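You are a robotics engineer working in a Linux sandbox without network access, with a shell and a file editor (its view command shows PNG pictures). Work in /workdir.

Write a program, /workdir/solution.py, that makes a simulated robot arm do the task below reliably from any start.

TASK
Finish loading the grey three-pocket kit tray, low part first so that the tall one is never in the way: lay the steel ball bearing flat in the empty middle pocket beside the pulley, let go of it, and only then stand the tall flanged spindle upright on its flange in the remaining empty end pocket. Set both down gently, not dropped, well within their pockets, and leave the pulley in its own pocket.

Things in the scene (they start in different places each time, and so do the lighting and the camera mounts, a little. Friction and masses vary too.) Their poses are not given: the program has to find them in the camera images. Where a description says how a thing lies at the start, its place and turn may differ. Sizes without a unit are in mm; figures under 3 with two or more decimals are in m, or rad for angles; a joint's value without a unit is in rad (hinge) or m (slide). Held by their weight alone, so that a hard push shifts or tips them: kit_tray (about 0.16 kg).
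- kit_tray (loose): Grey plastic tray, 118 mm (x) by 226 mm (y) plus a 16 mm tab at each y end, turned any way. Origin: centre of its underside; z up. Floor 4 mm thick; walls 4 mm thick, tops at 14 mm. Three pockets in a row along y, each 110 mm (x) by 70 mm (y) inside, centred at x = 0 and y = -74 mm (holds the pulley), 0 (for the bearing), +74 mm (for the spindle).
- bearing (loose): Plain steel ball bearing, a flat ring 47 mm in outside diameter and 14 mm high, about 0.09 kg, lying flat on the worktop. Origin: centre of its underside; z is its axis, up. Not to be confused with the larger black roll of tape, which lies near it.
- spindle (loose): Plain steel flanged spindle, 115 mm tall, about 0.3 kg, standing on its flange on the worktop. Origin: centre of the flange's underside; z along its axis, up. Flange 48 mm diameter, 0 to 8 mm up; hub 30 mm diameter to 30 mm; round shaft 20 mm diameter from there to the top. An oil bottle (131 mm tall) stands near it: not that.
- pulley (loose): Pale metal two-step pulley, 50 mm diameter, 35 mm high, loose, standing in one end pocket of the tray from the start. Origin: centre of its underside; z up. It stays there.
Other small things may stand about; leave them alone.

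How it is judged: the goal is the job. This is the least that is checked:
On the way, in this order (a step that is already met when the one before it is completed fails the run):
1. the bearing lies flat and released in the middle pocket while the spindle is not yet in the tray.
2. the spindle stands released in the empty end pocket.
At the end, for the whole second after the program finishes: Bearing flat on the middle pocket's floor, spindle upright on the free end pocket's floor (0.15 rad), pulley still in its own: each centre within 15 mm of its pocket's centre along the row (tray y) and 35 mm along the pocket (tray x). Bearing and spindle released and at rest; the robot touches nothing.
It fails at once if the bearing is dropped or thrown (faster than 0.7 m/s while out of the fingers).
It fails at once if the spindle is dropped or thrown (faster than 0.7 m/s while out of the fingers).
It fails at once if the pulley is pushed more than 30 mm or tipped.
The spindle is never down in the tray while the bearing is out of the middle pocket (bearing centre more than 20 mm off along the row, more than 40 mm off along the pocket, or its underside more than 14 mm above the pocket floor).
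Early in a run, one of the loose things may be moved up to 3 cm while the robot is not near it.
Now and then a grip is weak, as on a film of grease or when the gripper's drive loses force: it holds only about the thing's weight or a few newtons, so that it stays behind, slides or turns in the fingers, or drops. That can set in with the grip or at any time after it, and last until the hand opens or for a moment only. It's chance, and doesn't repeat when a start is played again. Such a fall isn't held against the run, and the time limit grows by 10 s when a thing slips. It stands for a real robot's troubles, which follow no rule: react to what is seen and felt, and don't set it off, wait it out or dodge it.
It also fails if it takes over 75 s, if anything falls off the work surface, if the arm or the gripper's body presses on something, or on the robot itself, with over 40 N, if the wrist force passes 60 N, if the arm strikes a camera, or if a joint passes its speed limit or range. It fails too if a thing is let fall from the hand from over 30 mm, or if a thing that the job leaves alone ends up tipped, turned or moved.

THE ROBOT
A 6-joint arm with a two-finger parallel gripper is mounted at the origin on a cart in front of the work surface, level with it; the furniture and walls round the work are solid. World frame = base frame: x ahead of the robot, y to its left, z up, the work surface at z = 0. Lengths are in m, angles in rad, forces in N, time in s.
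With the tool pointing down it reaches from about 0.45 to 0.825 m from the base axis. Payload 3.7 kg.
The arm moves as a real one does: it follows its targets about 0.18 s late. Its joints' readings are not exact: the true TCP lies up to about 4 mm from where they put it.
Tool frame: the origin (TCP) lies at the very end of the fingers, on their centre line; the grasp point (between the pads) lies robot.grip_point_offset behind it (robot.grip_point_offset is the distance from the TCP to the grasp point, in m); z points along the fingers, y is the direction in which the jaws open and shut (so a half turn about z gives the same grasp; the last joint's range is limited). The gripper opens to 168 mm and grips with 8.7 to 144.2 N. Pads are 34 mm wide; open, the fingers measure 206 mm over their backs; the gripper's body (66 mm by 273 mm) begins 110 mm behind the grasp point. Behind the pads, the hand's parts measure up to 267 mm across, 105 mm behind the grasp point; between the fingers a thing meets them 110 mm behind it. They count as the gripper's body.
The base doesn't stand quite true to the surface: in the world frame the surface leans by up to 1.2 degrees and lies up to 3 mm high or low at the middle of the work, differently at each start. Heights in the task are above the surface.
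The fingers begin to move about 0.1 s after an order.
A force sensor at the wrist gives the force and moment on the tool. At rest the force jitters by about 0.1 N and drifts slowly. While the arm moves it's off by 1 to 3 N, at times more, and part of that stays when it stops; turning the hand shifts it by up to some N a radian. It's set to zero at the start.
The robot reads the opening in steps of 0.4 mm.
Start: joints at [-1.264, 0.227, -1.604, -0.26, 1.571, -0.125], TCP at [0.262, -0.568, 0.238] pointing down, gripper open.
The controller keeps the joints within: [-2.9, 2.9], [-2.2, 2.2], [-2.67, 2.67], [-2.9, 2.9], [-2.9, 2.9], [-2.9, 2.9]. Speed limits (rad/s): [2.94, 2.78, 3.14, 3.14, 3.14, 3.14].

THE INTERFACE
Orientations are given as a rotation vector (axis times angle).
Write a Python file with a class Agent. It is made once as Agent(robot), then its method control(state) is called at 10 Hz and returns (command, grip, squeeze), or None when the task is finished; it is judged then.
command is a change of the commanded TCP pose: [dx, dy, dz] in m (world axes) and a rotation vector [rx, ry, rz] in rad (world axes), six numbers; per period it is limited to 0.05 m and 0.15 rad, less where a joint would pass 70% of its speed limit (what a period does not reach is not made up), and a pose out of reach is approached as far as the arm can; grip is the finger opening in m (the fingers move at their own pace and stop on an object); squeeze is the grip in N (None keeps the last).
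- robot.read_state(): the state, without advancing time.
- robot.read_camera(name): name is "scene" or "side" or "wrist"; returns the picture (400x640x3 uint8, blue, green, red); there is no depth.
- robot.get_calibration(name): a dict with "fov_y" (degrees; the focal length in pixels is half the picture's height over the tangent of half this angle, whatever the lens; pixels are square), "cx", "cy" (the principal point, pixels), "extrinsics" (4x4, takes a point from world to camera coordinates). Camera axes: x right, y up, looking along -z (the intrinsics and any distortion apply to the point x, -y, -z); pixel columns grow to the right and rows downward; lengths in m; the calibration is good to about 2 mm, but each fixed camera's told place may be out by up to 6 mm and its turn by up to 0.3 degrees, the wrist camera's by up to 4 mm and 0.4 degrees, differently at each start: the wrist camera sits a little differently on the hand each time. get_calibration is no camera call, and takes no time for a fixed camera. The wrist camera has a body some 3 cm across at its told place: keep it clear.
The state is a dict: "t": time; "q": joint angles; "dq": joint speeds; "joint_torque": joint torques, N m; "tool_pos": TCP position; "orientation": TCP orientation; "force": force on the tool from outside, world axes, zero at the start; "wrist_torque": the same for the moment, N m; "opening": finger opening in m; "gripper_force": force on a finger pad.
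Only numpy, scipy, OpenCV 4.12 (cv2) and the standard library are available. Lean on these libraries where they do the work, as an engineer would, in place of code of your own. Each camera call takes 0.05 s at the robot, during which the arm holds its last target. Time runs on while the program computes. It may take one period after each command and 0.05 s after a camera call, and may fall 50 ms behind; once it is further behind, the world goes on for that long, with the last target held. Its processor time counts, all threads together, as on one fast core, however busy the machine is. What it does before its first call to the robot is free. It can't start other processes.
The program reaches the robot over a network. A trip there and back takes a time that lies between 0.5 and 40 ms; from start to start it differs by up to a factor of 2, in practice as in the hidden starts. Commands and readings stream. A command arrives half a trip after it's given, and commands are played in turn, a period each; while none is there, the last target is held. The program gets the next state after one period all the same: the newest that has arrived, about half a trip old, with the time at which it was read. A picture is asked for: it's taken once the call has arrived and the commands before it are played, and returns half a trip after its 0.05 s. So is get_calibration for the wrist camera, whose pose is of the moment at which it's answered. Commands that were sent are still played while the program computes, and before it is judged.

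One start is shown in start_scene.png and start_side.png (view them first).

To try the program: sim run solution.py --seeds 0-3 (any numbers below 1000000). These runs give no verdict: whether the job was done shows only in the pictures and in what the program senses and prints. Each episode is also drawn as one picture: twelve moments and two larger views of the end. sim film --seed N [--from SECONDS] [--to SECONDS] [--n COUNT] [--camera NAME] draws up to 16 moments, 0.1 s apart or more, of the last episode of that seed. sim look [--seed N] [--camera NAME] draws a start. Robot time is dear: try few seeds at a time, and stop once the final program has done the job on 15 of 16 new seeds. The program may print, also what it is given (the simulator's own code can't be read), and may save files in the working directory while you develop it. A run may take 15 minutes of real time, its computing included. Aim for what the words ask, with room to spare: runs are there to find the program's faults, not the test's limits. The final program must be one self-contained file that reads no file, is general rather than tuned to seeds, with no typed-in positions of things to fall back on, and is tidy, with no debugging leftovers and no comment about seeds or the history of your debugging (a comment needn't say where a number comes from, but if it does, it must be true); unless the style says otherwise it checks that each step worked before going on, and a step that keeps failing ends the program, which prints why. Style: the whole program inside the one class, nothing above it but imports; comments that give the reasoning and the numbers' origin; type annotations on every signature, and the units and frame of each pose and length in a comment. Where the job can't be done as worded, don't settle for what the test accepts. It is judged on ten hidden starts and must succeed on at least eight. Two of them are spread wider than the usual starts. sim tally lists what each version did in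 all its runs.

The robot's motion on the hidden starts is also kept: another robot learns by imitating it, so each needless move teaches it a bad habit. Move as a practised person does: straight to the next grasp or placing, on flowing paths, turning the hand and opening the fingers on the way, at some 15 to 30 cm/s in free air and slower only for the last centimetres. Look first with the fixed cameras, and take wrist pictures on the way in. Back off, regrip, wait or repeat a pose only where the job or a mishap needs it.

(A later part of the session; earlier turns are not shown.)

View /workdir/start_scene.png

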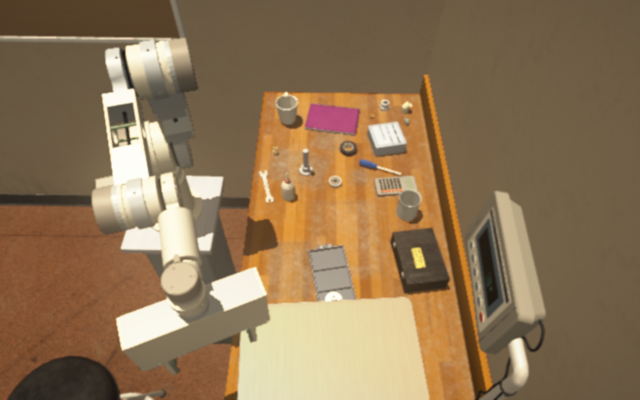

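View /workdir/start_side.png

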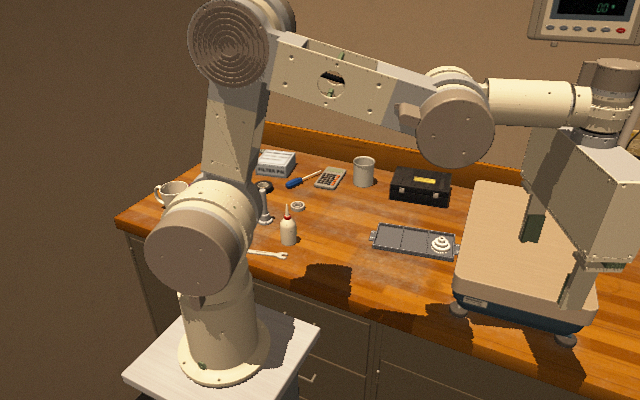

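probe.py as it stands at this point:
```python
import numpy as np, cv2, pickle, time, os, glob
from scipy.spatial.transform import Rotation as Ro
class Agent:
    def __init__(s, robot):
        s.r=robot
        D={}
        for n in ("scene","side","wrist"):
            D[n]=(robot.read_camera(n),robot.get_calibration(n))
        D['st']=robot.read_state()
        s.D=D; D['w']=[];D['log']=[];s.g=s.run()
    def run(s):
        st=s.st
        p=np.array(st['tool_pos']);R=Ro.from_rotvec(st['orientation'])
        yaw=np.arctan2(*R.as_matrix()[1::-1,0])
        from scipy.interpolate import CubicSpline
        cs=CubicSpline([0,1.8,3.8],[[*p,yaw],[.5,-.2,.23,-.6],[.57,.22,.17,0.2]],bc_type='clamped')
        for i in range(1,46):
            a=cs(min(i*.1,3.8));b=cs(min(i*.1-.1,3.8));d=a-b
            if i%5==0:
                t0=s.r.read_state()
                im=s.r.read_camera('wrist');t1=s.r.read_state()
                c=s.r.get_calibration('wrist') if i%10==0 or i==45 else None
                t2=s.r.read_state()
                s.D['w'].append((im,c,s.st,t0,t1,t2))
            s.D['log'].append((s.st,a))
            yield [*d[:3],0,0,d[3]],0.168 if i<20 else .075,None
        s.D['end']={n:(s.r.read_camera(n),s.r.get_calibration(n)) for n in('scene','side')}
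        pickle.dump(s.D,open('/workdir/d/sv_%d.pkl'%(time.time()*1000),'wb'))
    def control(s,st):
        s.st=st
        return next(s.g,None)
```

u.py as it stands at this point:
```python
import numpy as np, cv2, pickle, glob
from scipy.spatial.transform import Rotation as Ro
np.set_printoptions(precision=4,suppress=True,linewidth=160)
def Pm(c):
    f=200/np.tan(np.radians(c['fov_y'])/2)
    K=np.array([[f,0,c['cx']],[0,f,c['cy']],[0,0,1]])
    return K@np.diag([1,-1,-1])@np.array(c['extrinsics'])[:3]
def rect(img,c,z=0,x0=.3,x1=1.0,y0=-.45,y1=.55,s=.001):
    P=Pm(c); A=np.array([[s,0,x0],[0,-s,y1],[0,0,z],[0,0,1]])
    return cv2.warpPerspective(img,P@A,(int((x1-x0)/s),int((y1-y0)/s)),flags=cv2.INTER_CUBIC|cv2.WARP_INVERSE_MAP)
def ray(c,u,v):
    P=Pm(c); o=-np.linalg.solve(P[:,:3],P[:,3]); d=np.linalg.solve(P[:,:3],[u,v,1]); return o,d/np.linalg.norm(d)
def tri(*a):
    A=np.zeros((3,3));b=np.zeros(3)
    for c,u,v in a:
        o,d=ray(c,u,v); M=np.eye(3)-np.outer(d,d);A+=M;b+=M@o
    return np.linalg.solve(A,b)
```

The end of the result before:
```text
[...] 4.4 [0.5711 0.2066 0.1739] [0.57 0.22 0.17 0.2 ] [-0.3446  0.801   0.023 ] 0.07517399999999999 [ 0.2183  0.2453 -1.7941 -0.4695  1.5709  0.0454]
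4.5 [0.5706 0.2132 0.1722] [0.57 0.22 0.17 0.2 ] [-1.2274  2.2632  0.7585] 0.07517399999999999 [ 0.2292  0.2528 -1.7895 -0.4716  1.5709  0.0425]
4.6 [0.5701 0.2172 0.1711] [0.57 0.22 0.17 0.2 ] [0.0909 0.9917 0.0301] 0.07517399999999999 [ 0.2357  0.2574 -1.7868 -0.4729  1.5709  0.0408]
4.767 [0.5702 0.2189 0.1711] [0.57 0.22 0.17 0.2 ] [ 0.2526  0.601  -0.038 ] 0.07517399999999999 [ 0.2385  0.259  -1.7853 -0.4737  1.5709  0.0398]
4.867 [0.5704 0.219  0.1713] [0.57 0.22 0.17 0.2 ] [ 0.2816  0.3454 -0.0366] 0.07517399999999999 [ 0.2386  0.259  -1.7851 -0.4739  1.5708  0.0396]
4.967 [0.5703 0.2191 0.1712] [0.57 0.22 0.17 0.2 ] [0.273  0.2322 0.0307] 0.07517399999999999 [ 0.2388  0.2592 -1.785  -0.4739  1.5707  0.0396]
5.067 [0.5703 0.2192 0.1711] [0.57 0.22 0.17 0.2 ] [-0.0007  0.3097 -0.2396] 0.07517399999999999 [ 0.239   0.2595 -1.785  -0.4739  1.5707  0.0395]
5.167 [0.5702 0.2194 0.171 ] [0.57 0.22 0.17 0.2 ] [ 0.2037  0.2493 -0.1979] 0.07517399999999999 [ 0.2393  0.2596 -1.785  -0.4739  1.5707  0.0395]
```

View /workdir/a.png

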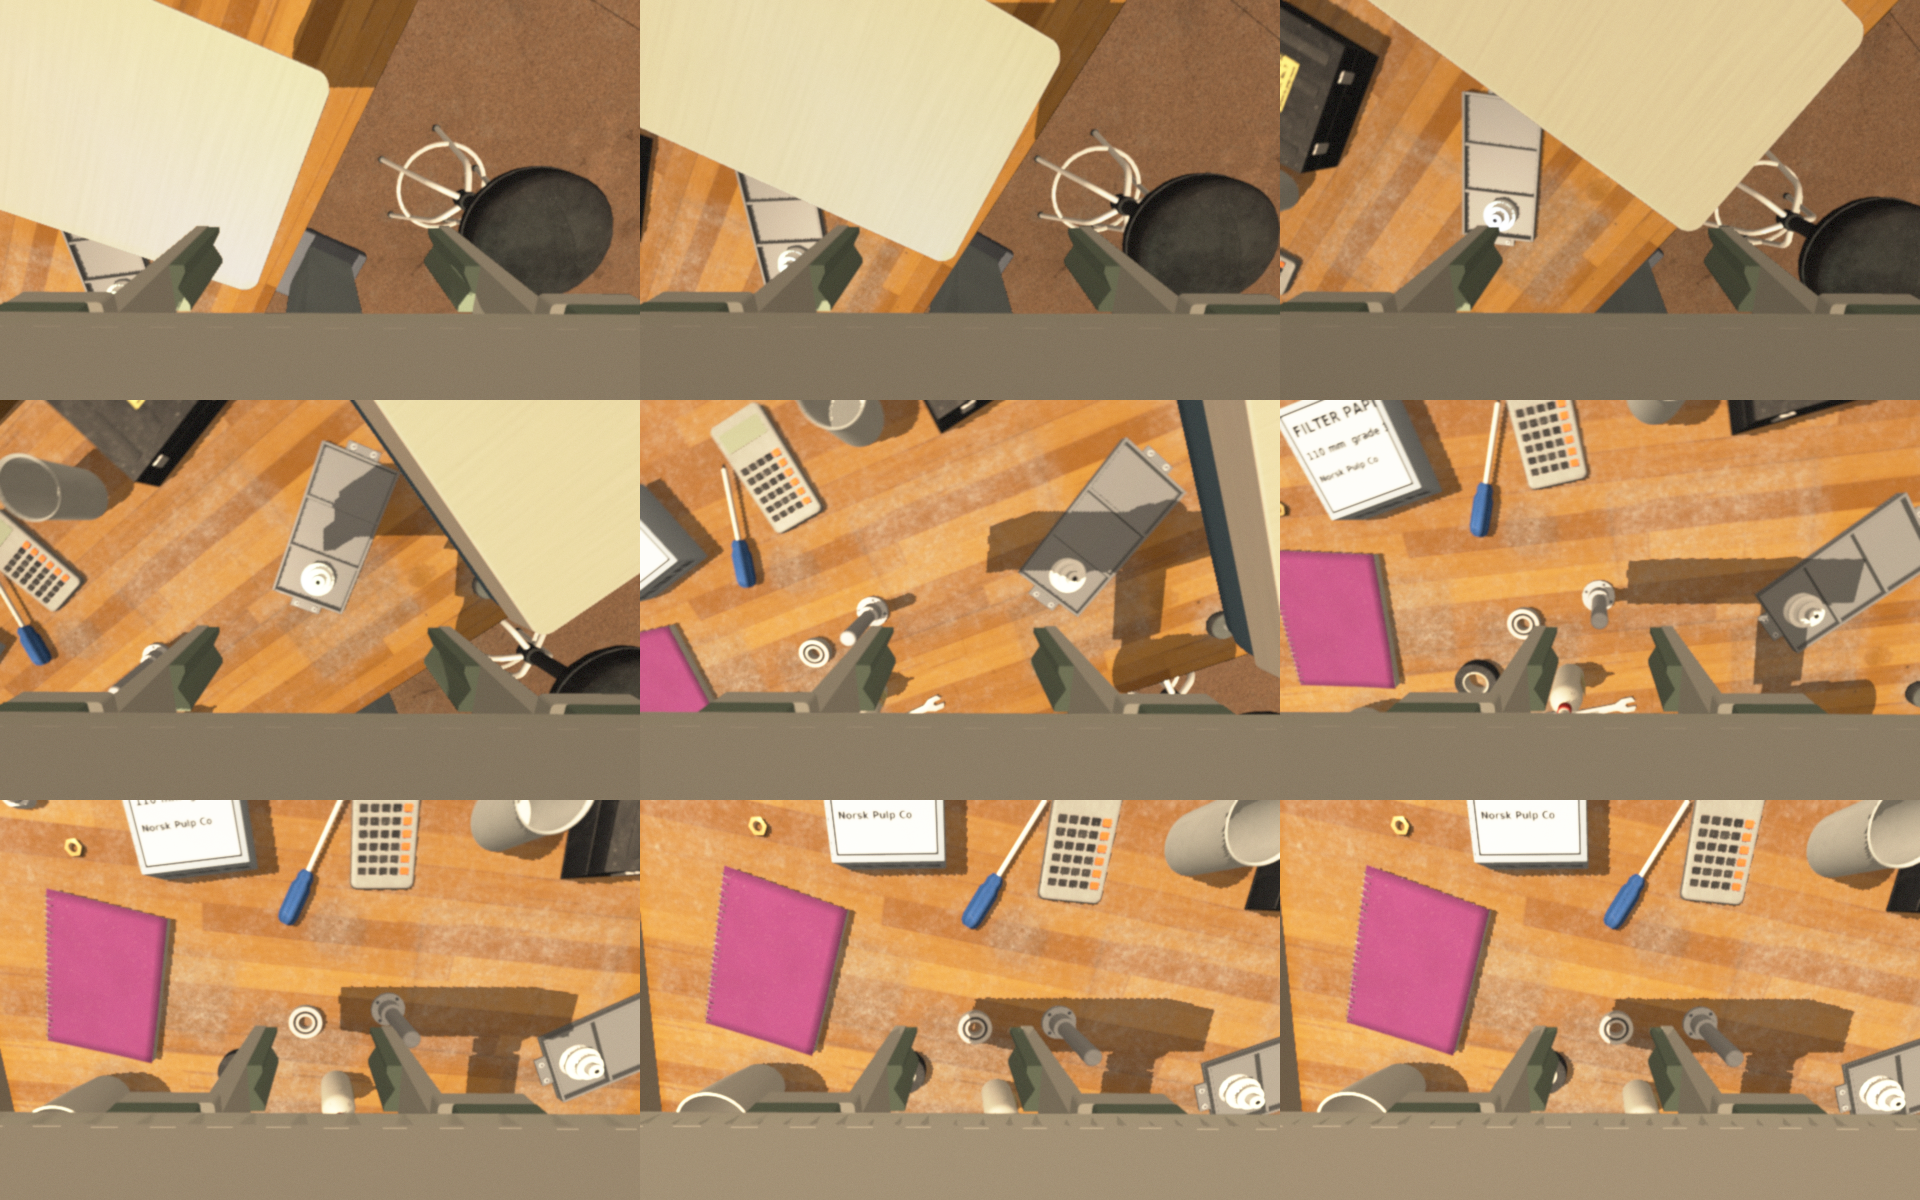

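```bash
cd /workdir; for s in $(seq 10 33); do sim look --seed $s | cut -d' ' -f2; done > looks.txt; python3 -c "
import cv2,numpy as np
I=[cv2.resize(cv2.imread(f.strip())[70:330,220:460],None,fx=1.35,fy=1.35,interpolation=cv2.INTER_CUBIC) for f in open('looks.txt')]
cv2.imwrite('a.png',np.vstack([np.hstack(I[6*i:6*i+6]) for i in range(4)]))"
```

View /workdir/a.png

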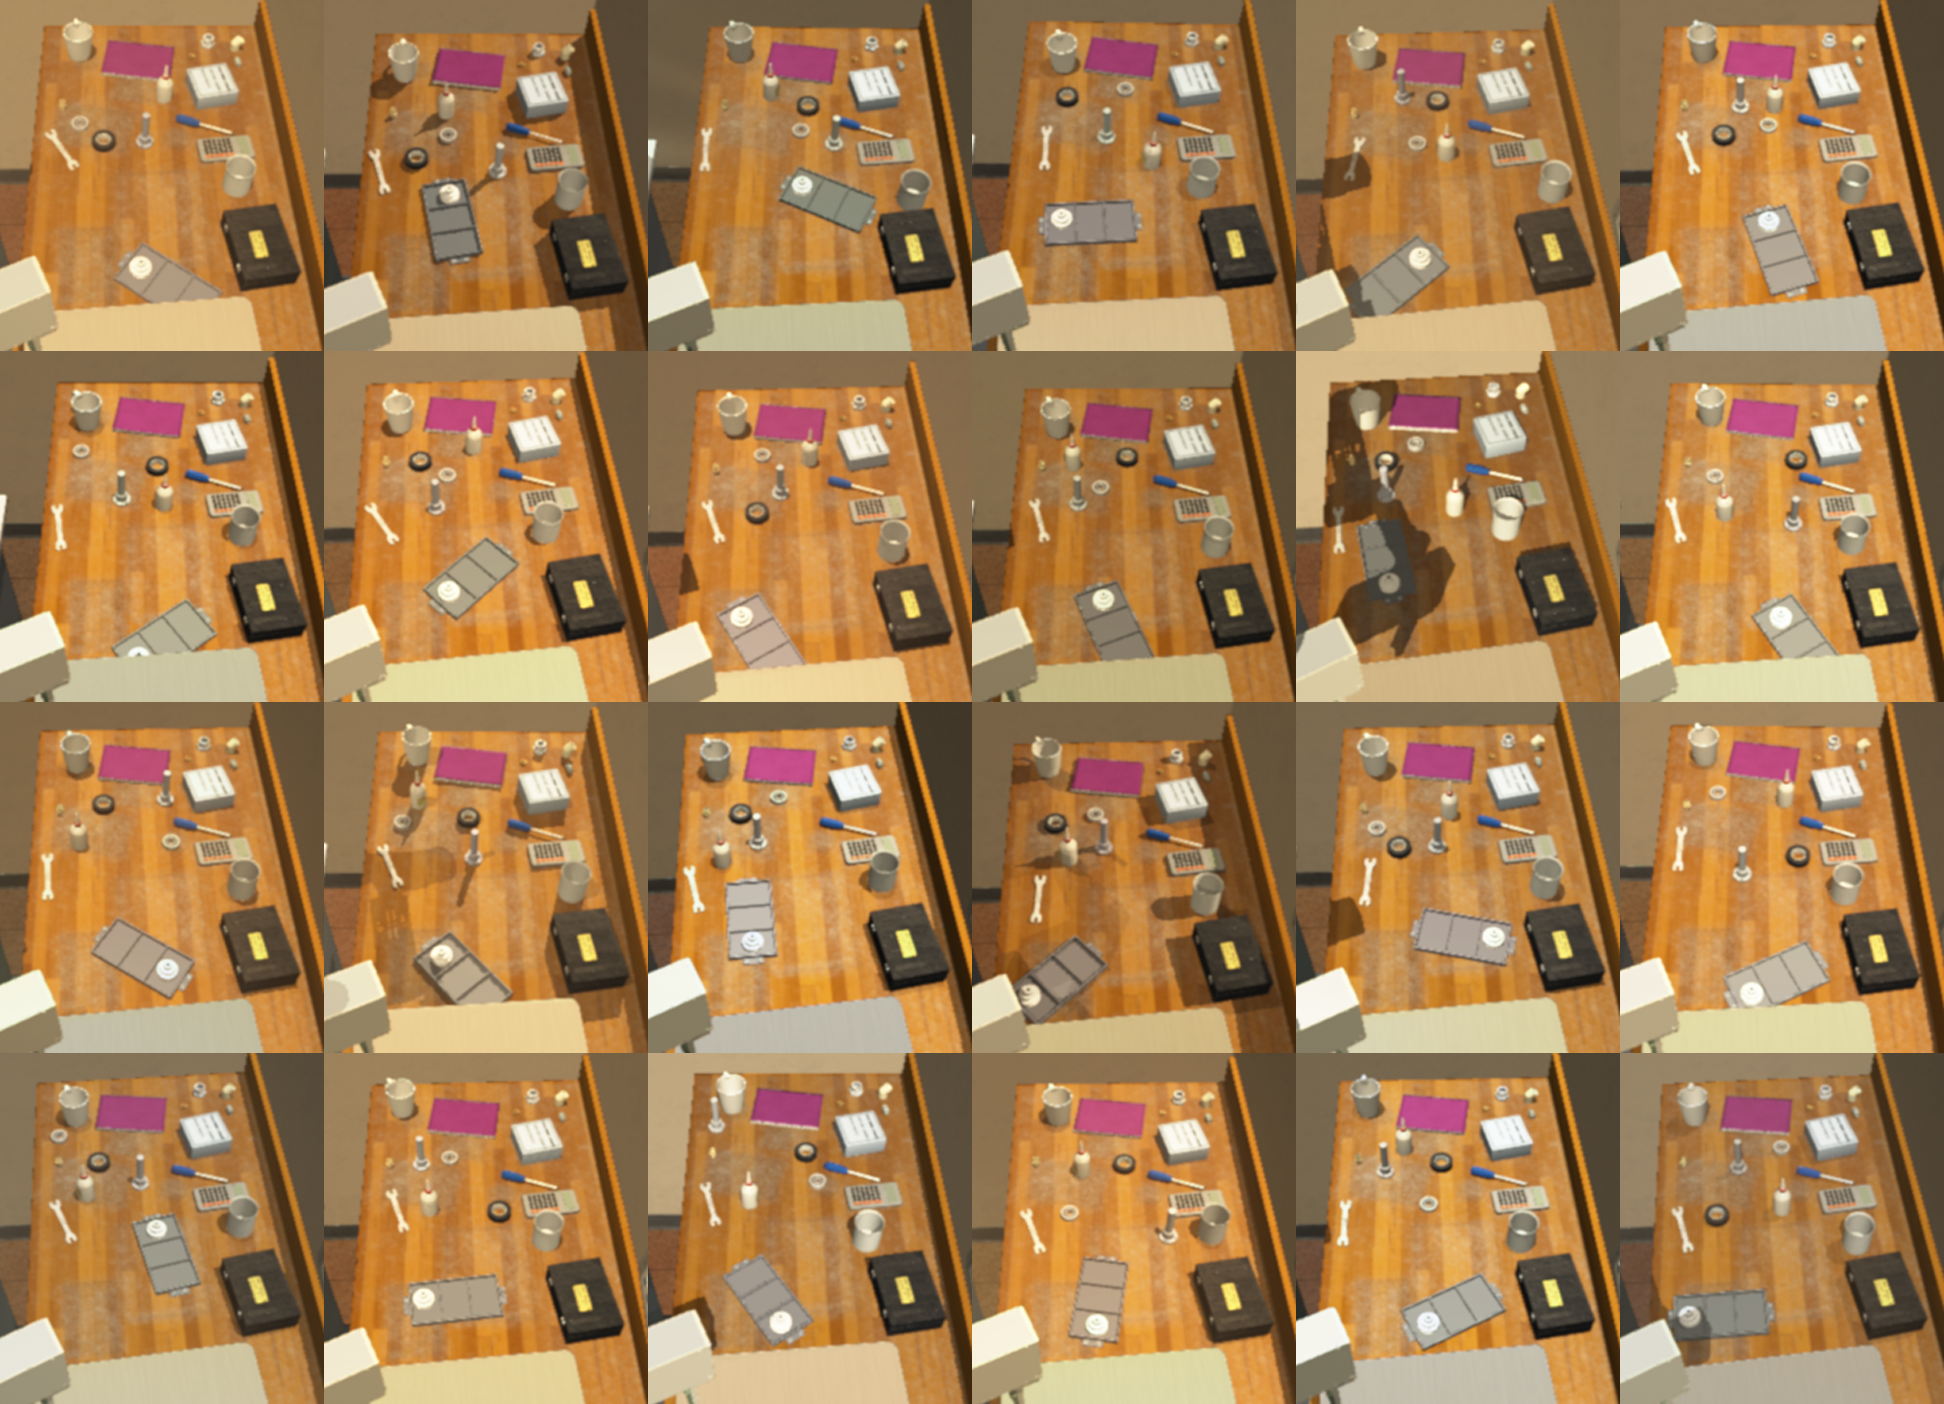

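```bash
cd /workdir; for s in 10 11 14 20 25 30; do sim run probe.py --seeds $s | head -1; done
cat > probe0.py <<'E'
import pickle, time
class Agent:
    def __init__(s, robot):
        D={n:(robot.read_camera(n),robot.get_calibration(n)) for n in ("scene","side","wrist")}
        D['st']=robot.read_state()
        pickle.dump(D,open('/workdir/d/start_%d.pkl'%(time.time()*1000),'wb'))
    def control(s,st): return None
E
for s in 12-13 15-19 21-24 26-29 31-33; do sim run probe0.py --seeds $s | tail -1; done; ls d | wc -l
python3 -c "
from u import *
F=sorted(glob.glob('d/sv*'))
rows=[]
for f in F[3:]:
  D=pickle.load(open(f,'rb'))
  rows.append(np.hstack([D['side'][0],D['w'][3][0],D['w'][8][0]]))
cv2.imwrite('a.png',np.vstack(rows[:3]));cv2.imwrite('b.png',np.vstack(rows[3:]))
"
```

View /workdir/a.png

View /workdir/b.png

```text
seed 10: ran (6.77 s, 0.07 s of it while the program computed)
seed 11: ran (6.77 s, 0.07 s of it while the program computed)
seed 14: ran (6.7 s, 0.05 s of it while the program computed)
seed 20: ran (6.62 s, 0.05 s of it while the program computed)
seed 25: ran (6.73 s, 0.07 s of it while the program computed)
seed 30: ran (6.7 s, 0.05 s of it while the program computed)
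2 run
5 run
4 run
4 run
3 run
28
```

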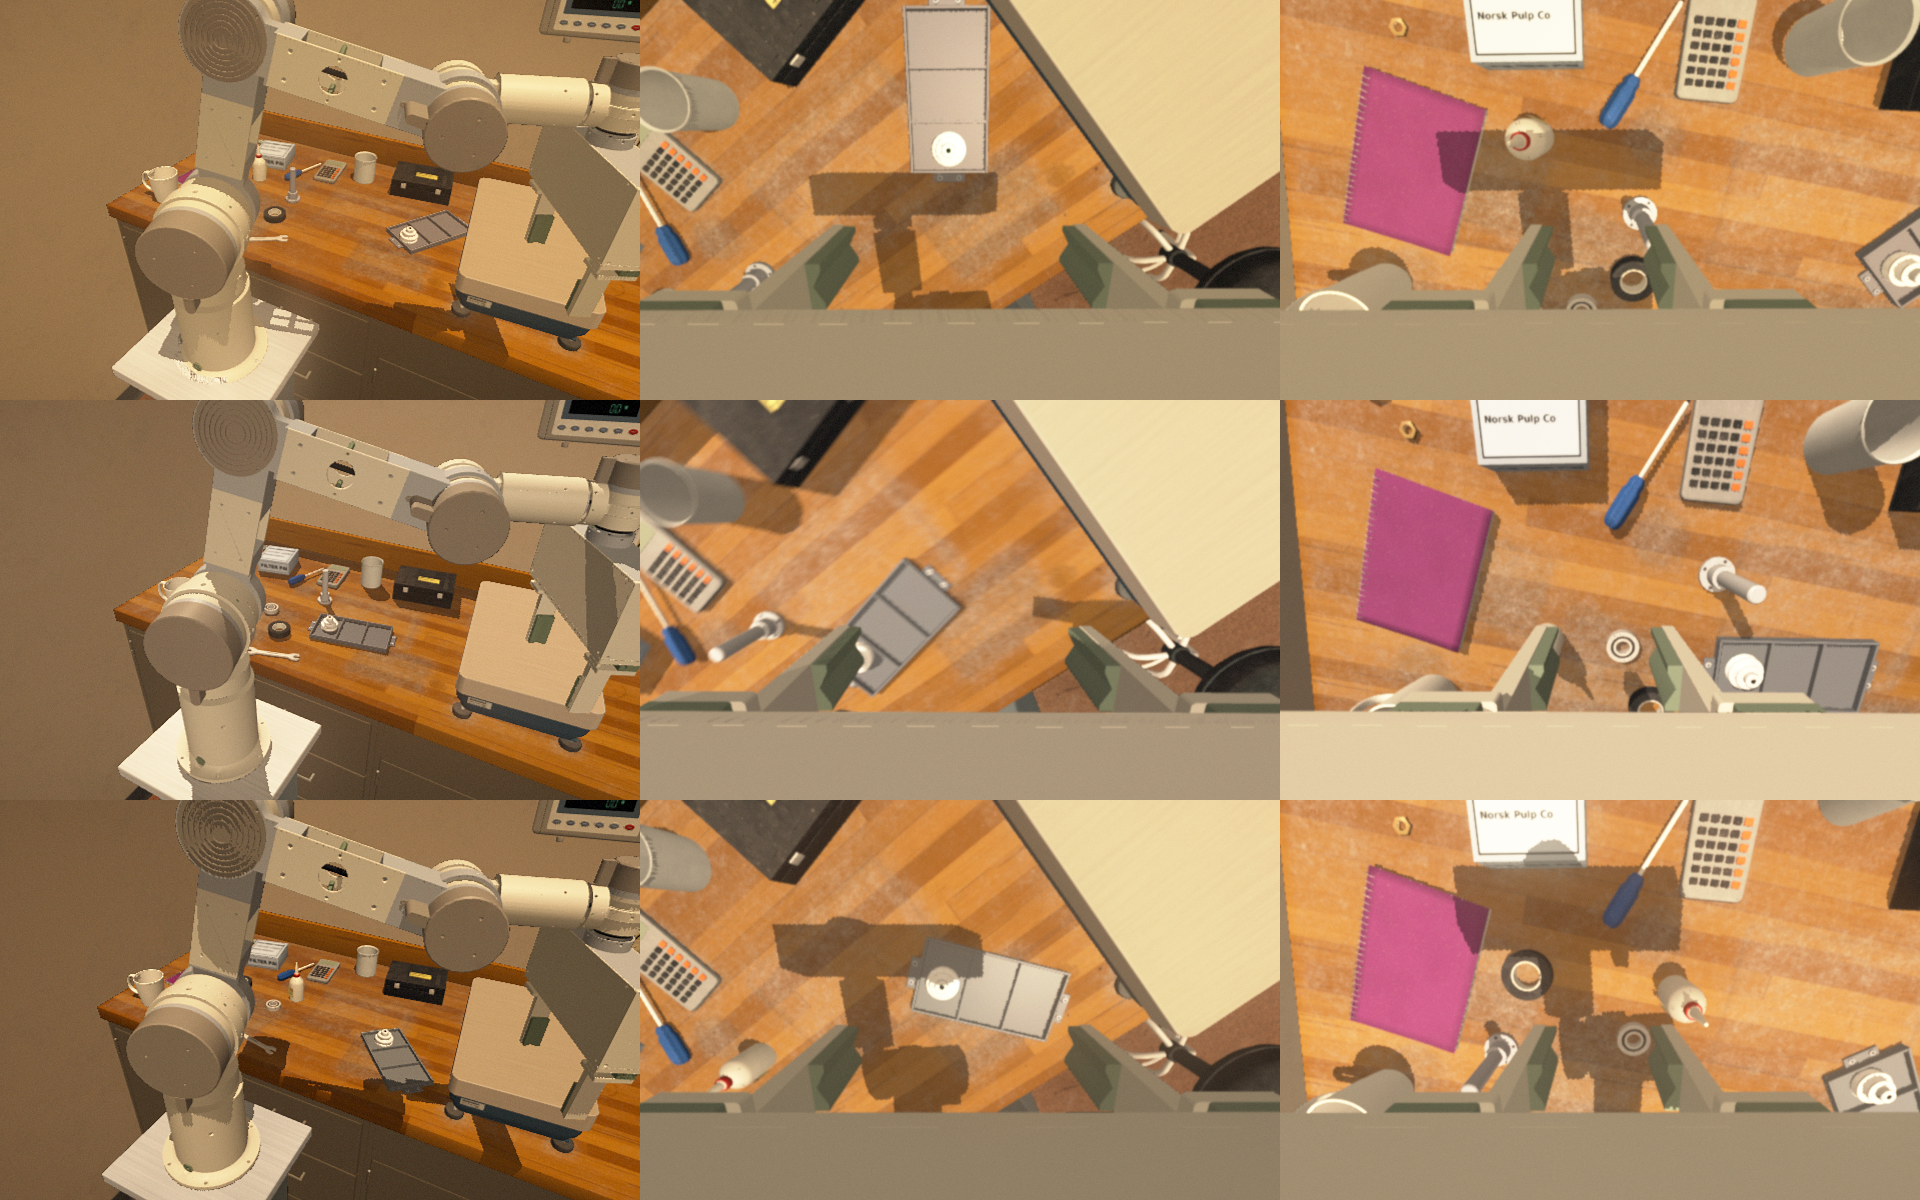

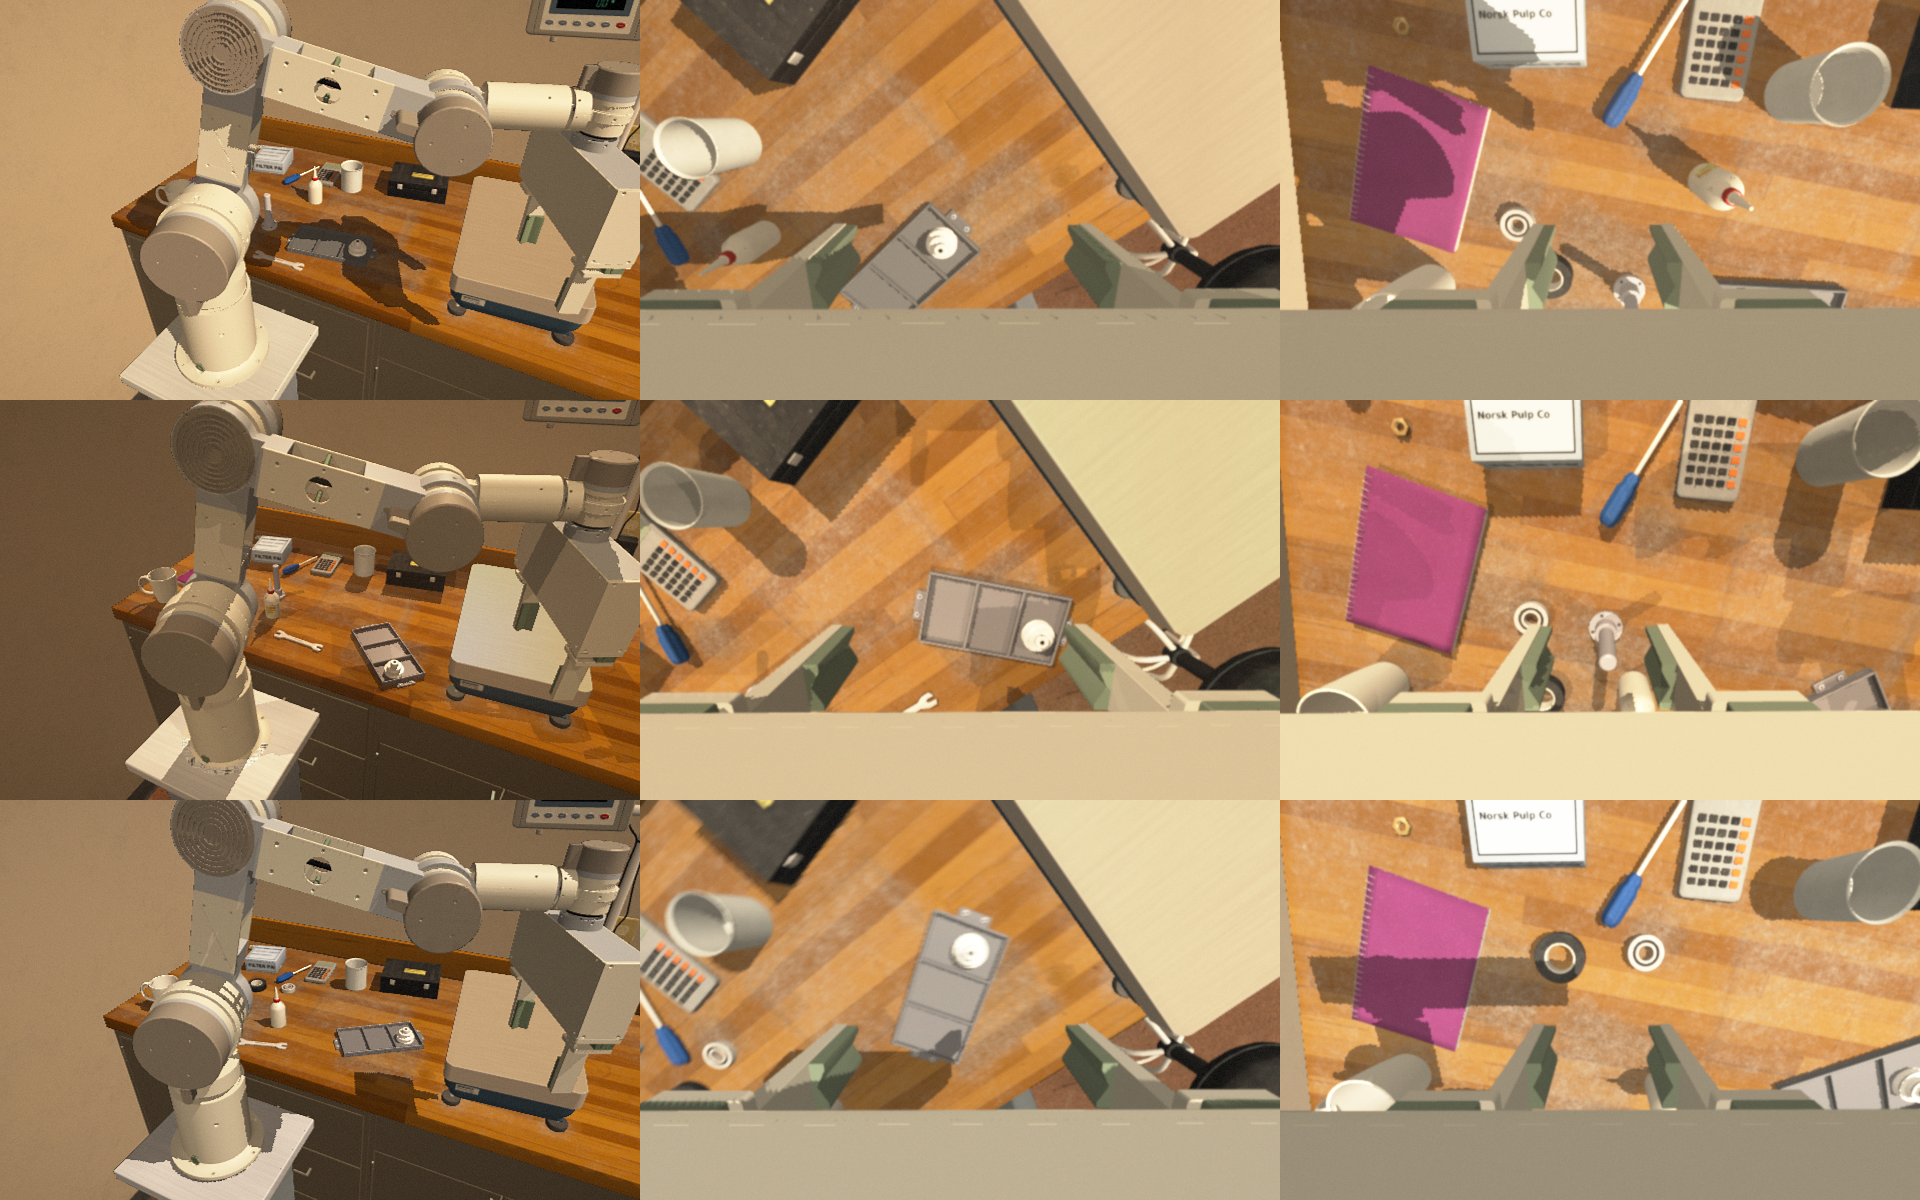

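```bash
cd /workdir; python3 -c "
from u import *
F=sorted(glob.glob('d/sv*'))
def g(im):
    f=im.astype(np.float32)+4
    return np.clip(f[...,0]/f[...,2]*230,0,255).astype(np.uint8)
rows=[]
for f in F[3:]:
  D=pickle.load(open(f,'rb'))
  rows.append(np.hstack([rect(g(D[n][0]),D[n][1],.01,s=.002,x0=.25,y1=.65,y0=-.45) for n in('scene','side')]))
cv2.imwrite('a.png',np.vstack([np.hstack(rows[:3]),np.hstack(rows[3:])]))
rows=[g(pickle.load(open(f,'rb'))['w'][k][0]) for f in F[3:] for k in (8,)]
rows+=[g(pickle.load(open(f,'rb'))['w'][k][0]) for f in F[3:6] for k in (3,)]
cv2.imwrite('b.png',np.vstack([np.hstack(rows[3*i:3*i+3]) for i in range(3)]))
D=pickle.load(open(F[3],'rb'))
cv2.imwrite('c.png',cv2.resize(np.vstack([np.hstack([D['scene'][0],D['side'][0]]),np.hstack([D['wrist'][0],D['w'][3][0]])]),None,fx=1.5,fy=1.5))
"
```

View /workdir/a.png

View /workdir/b.png

View /workdir/c.png

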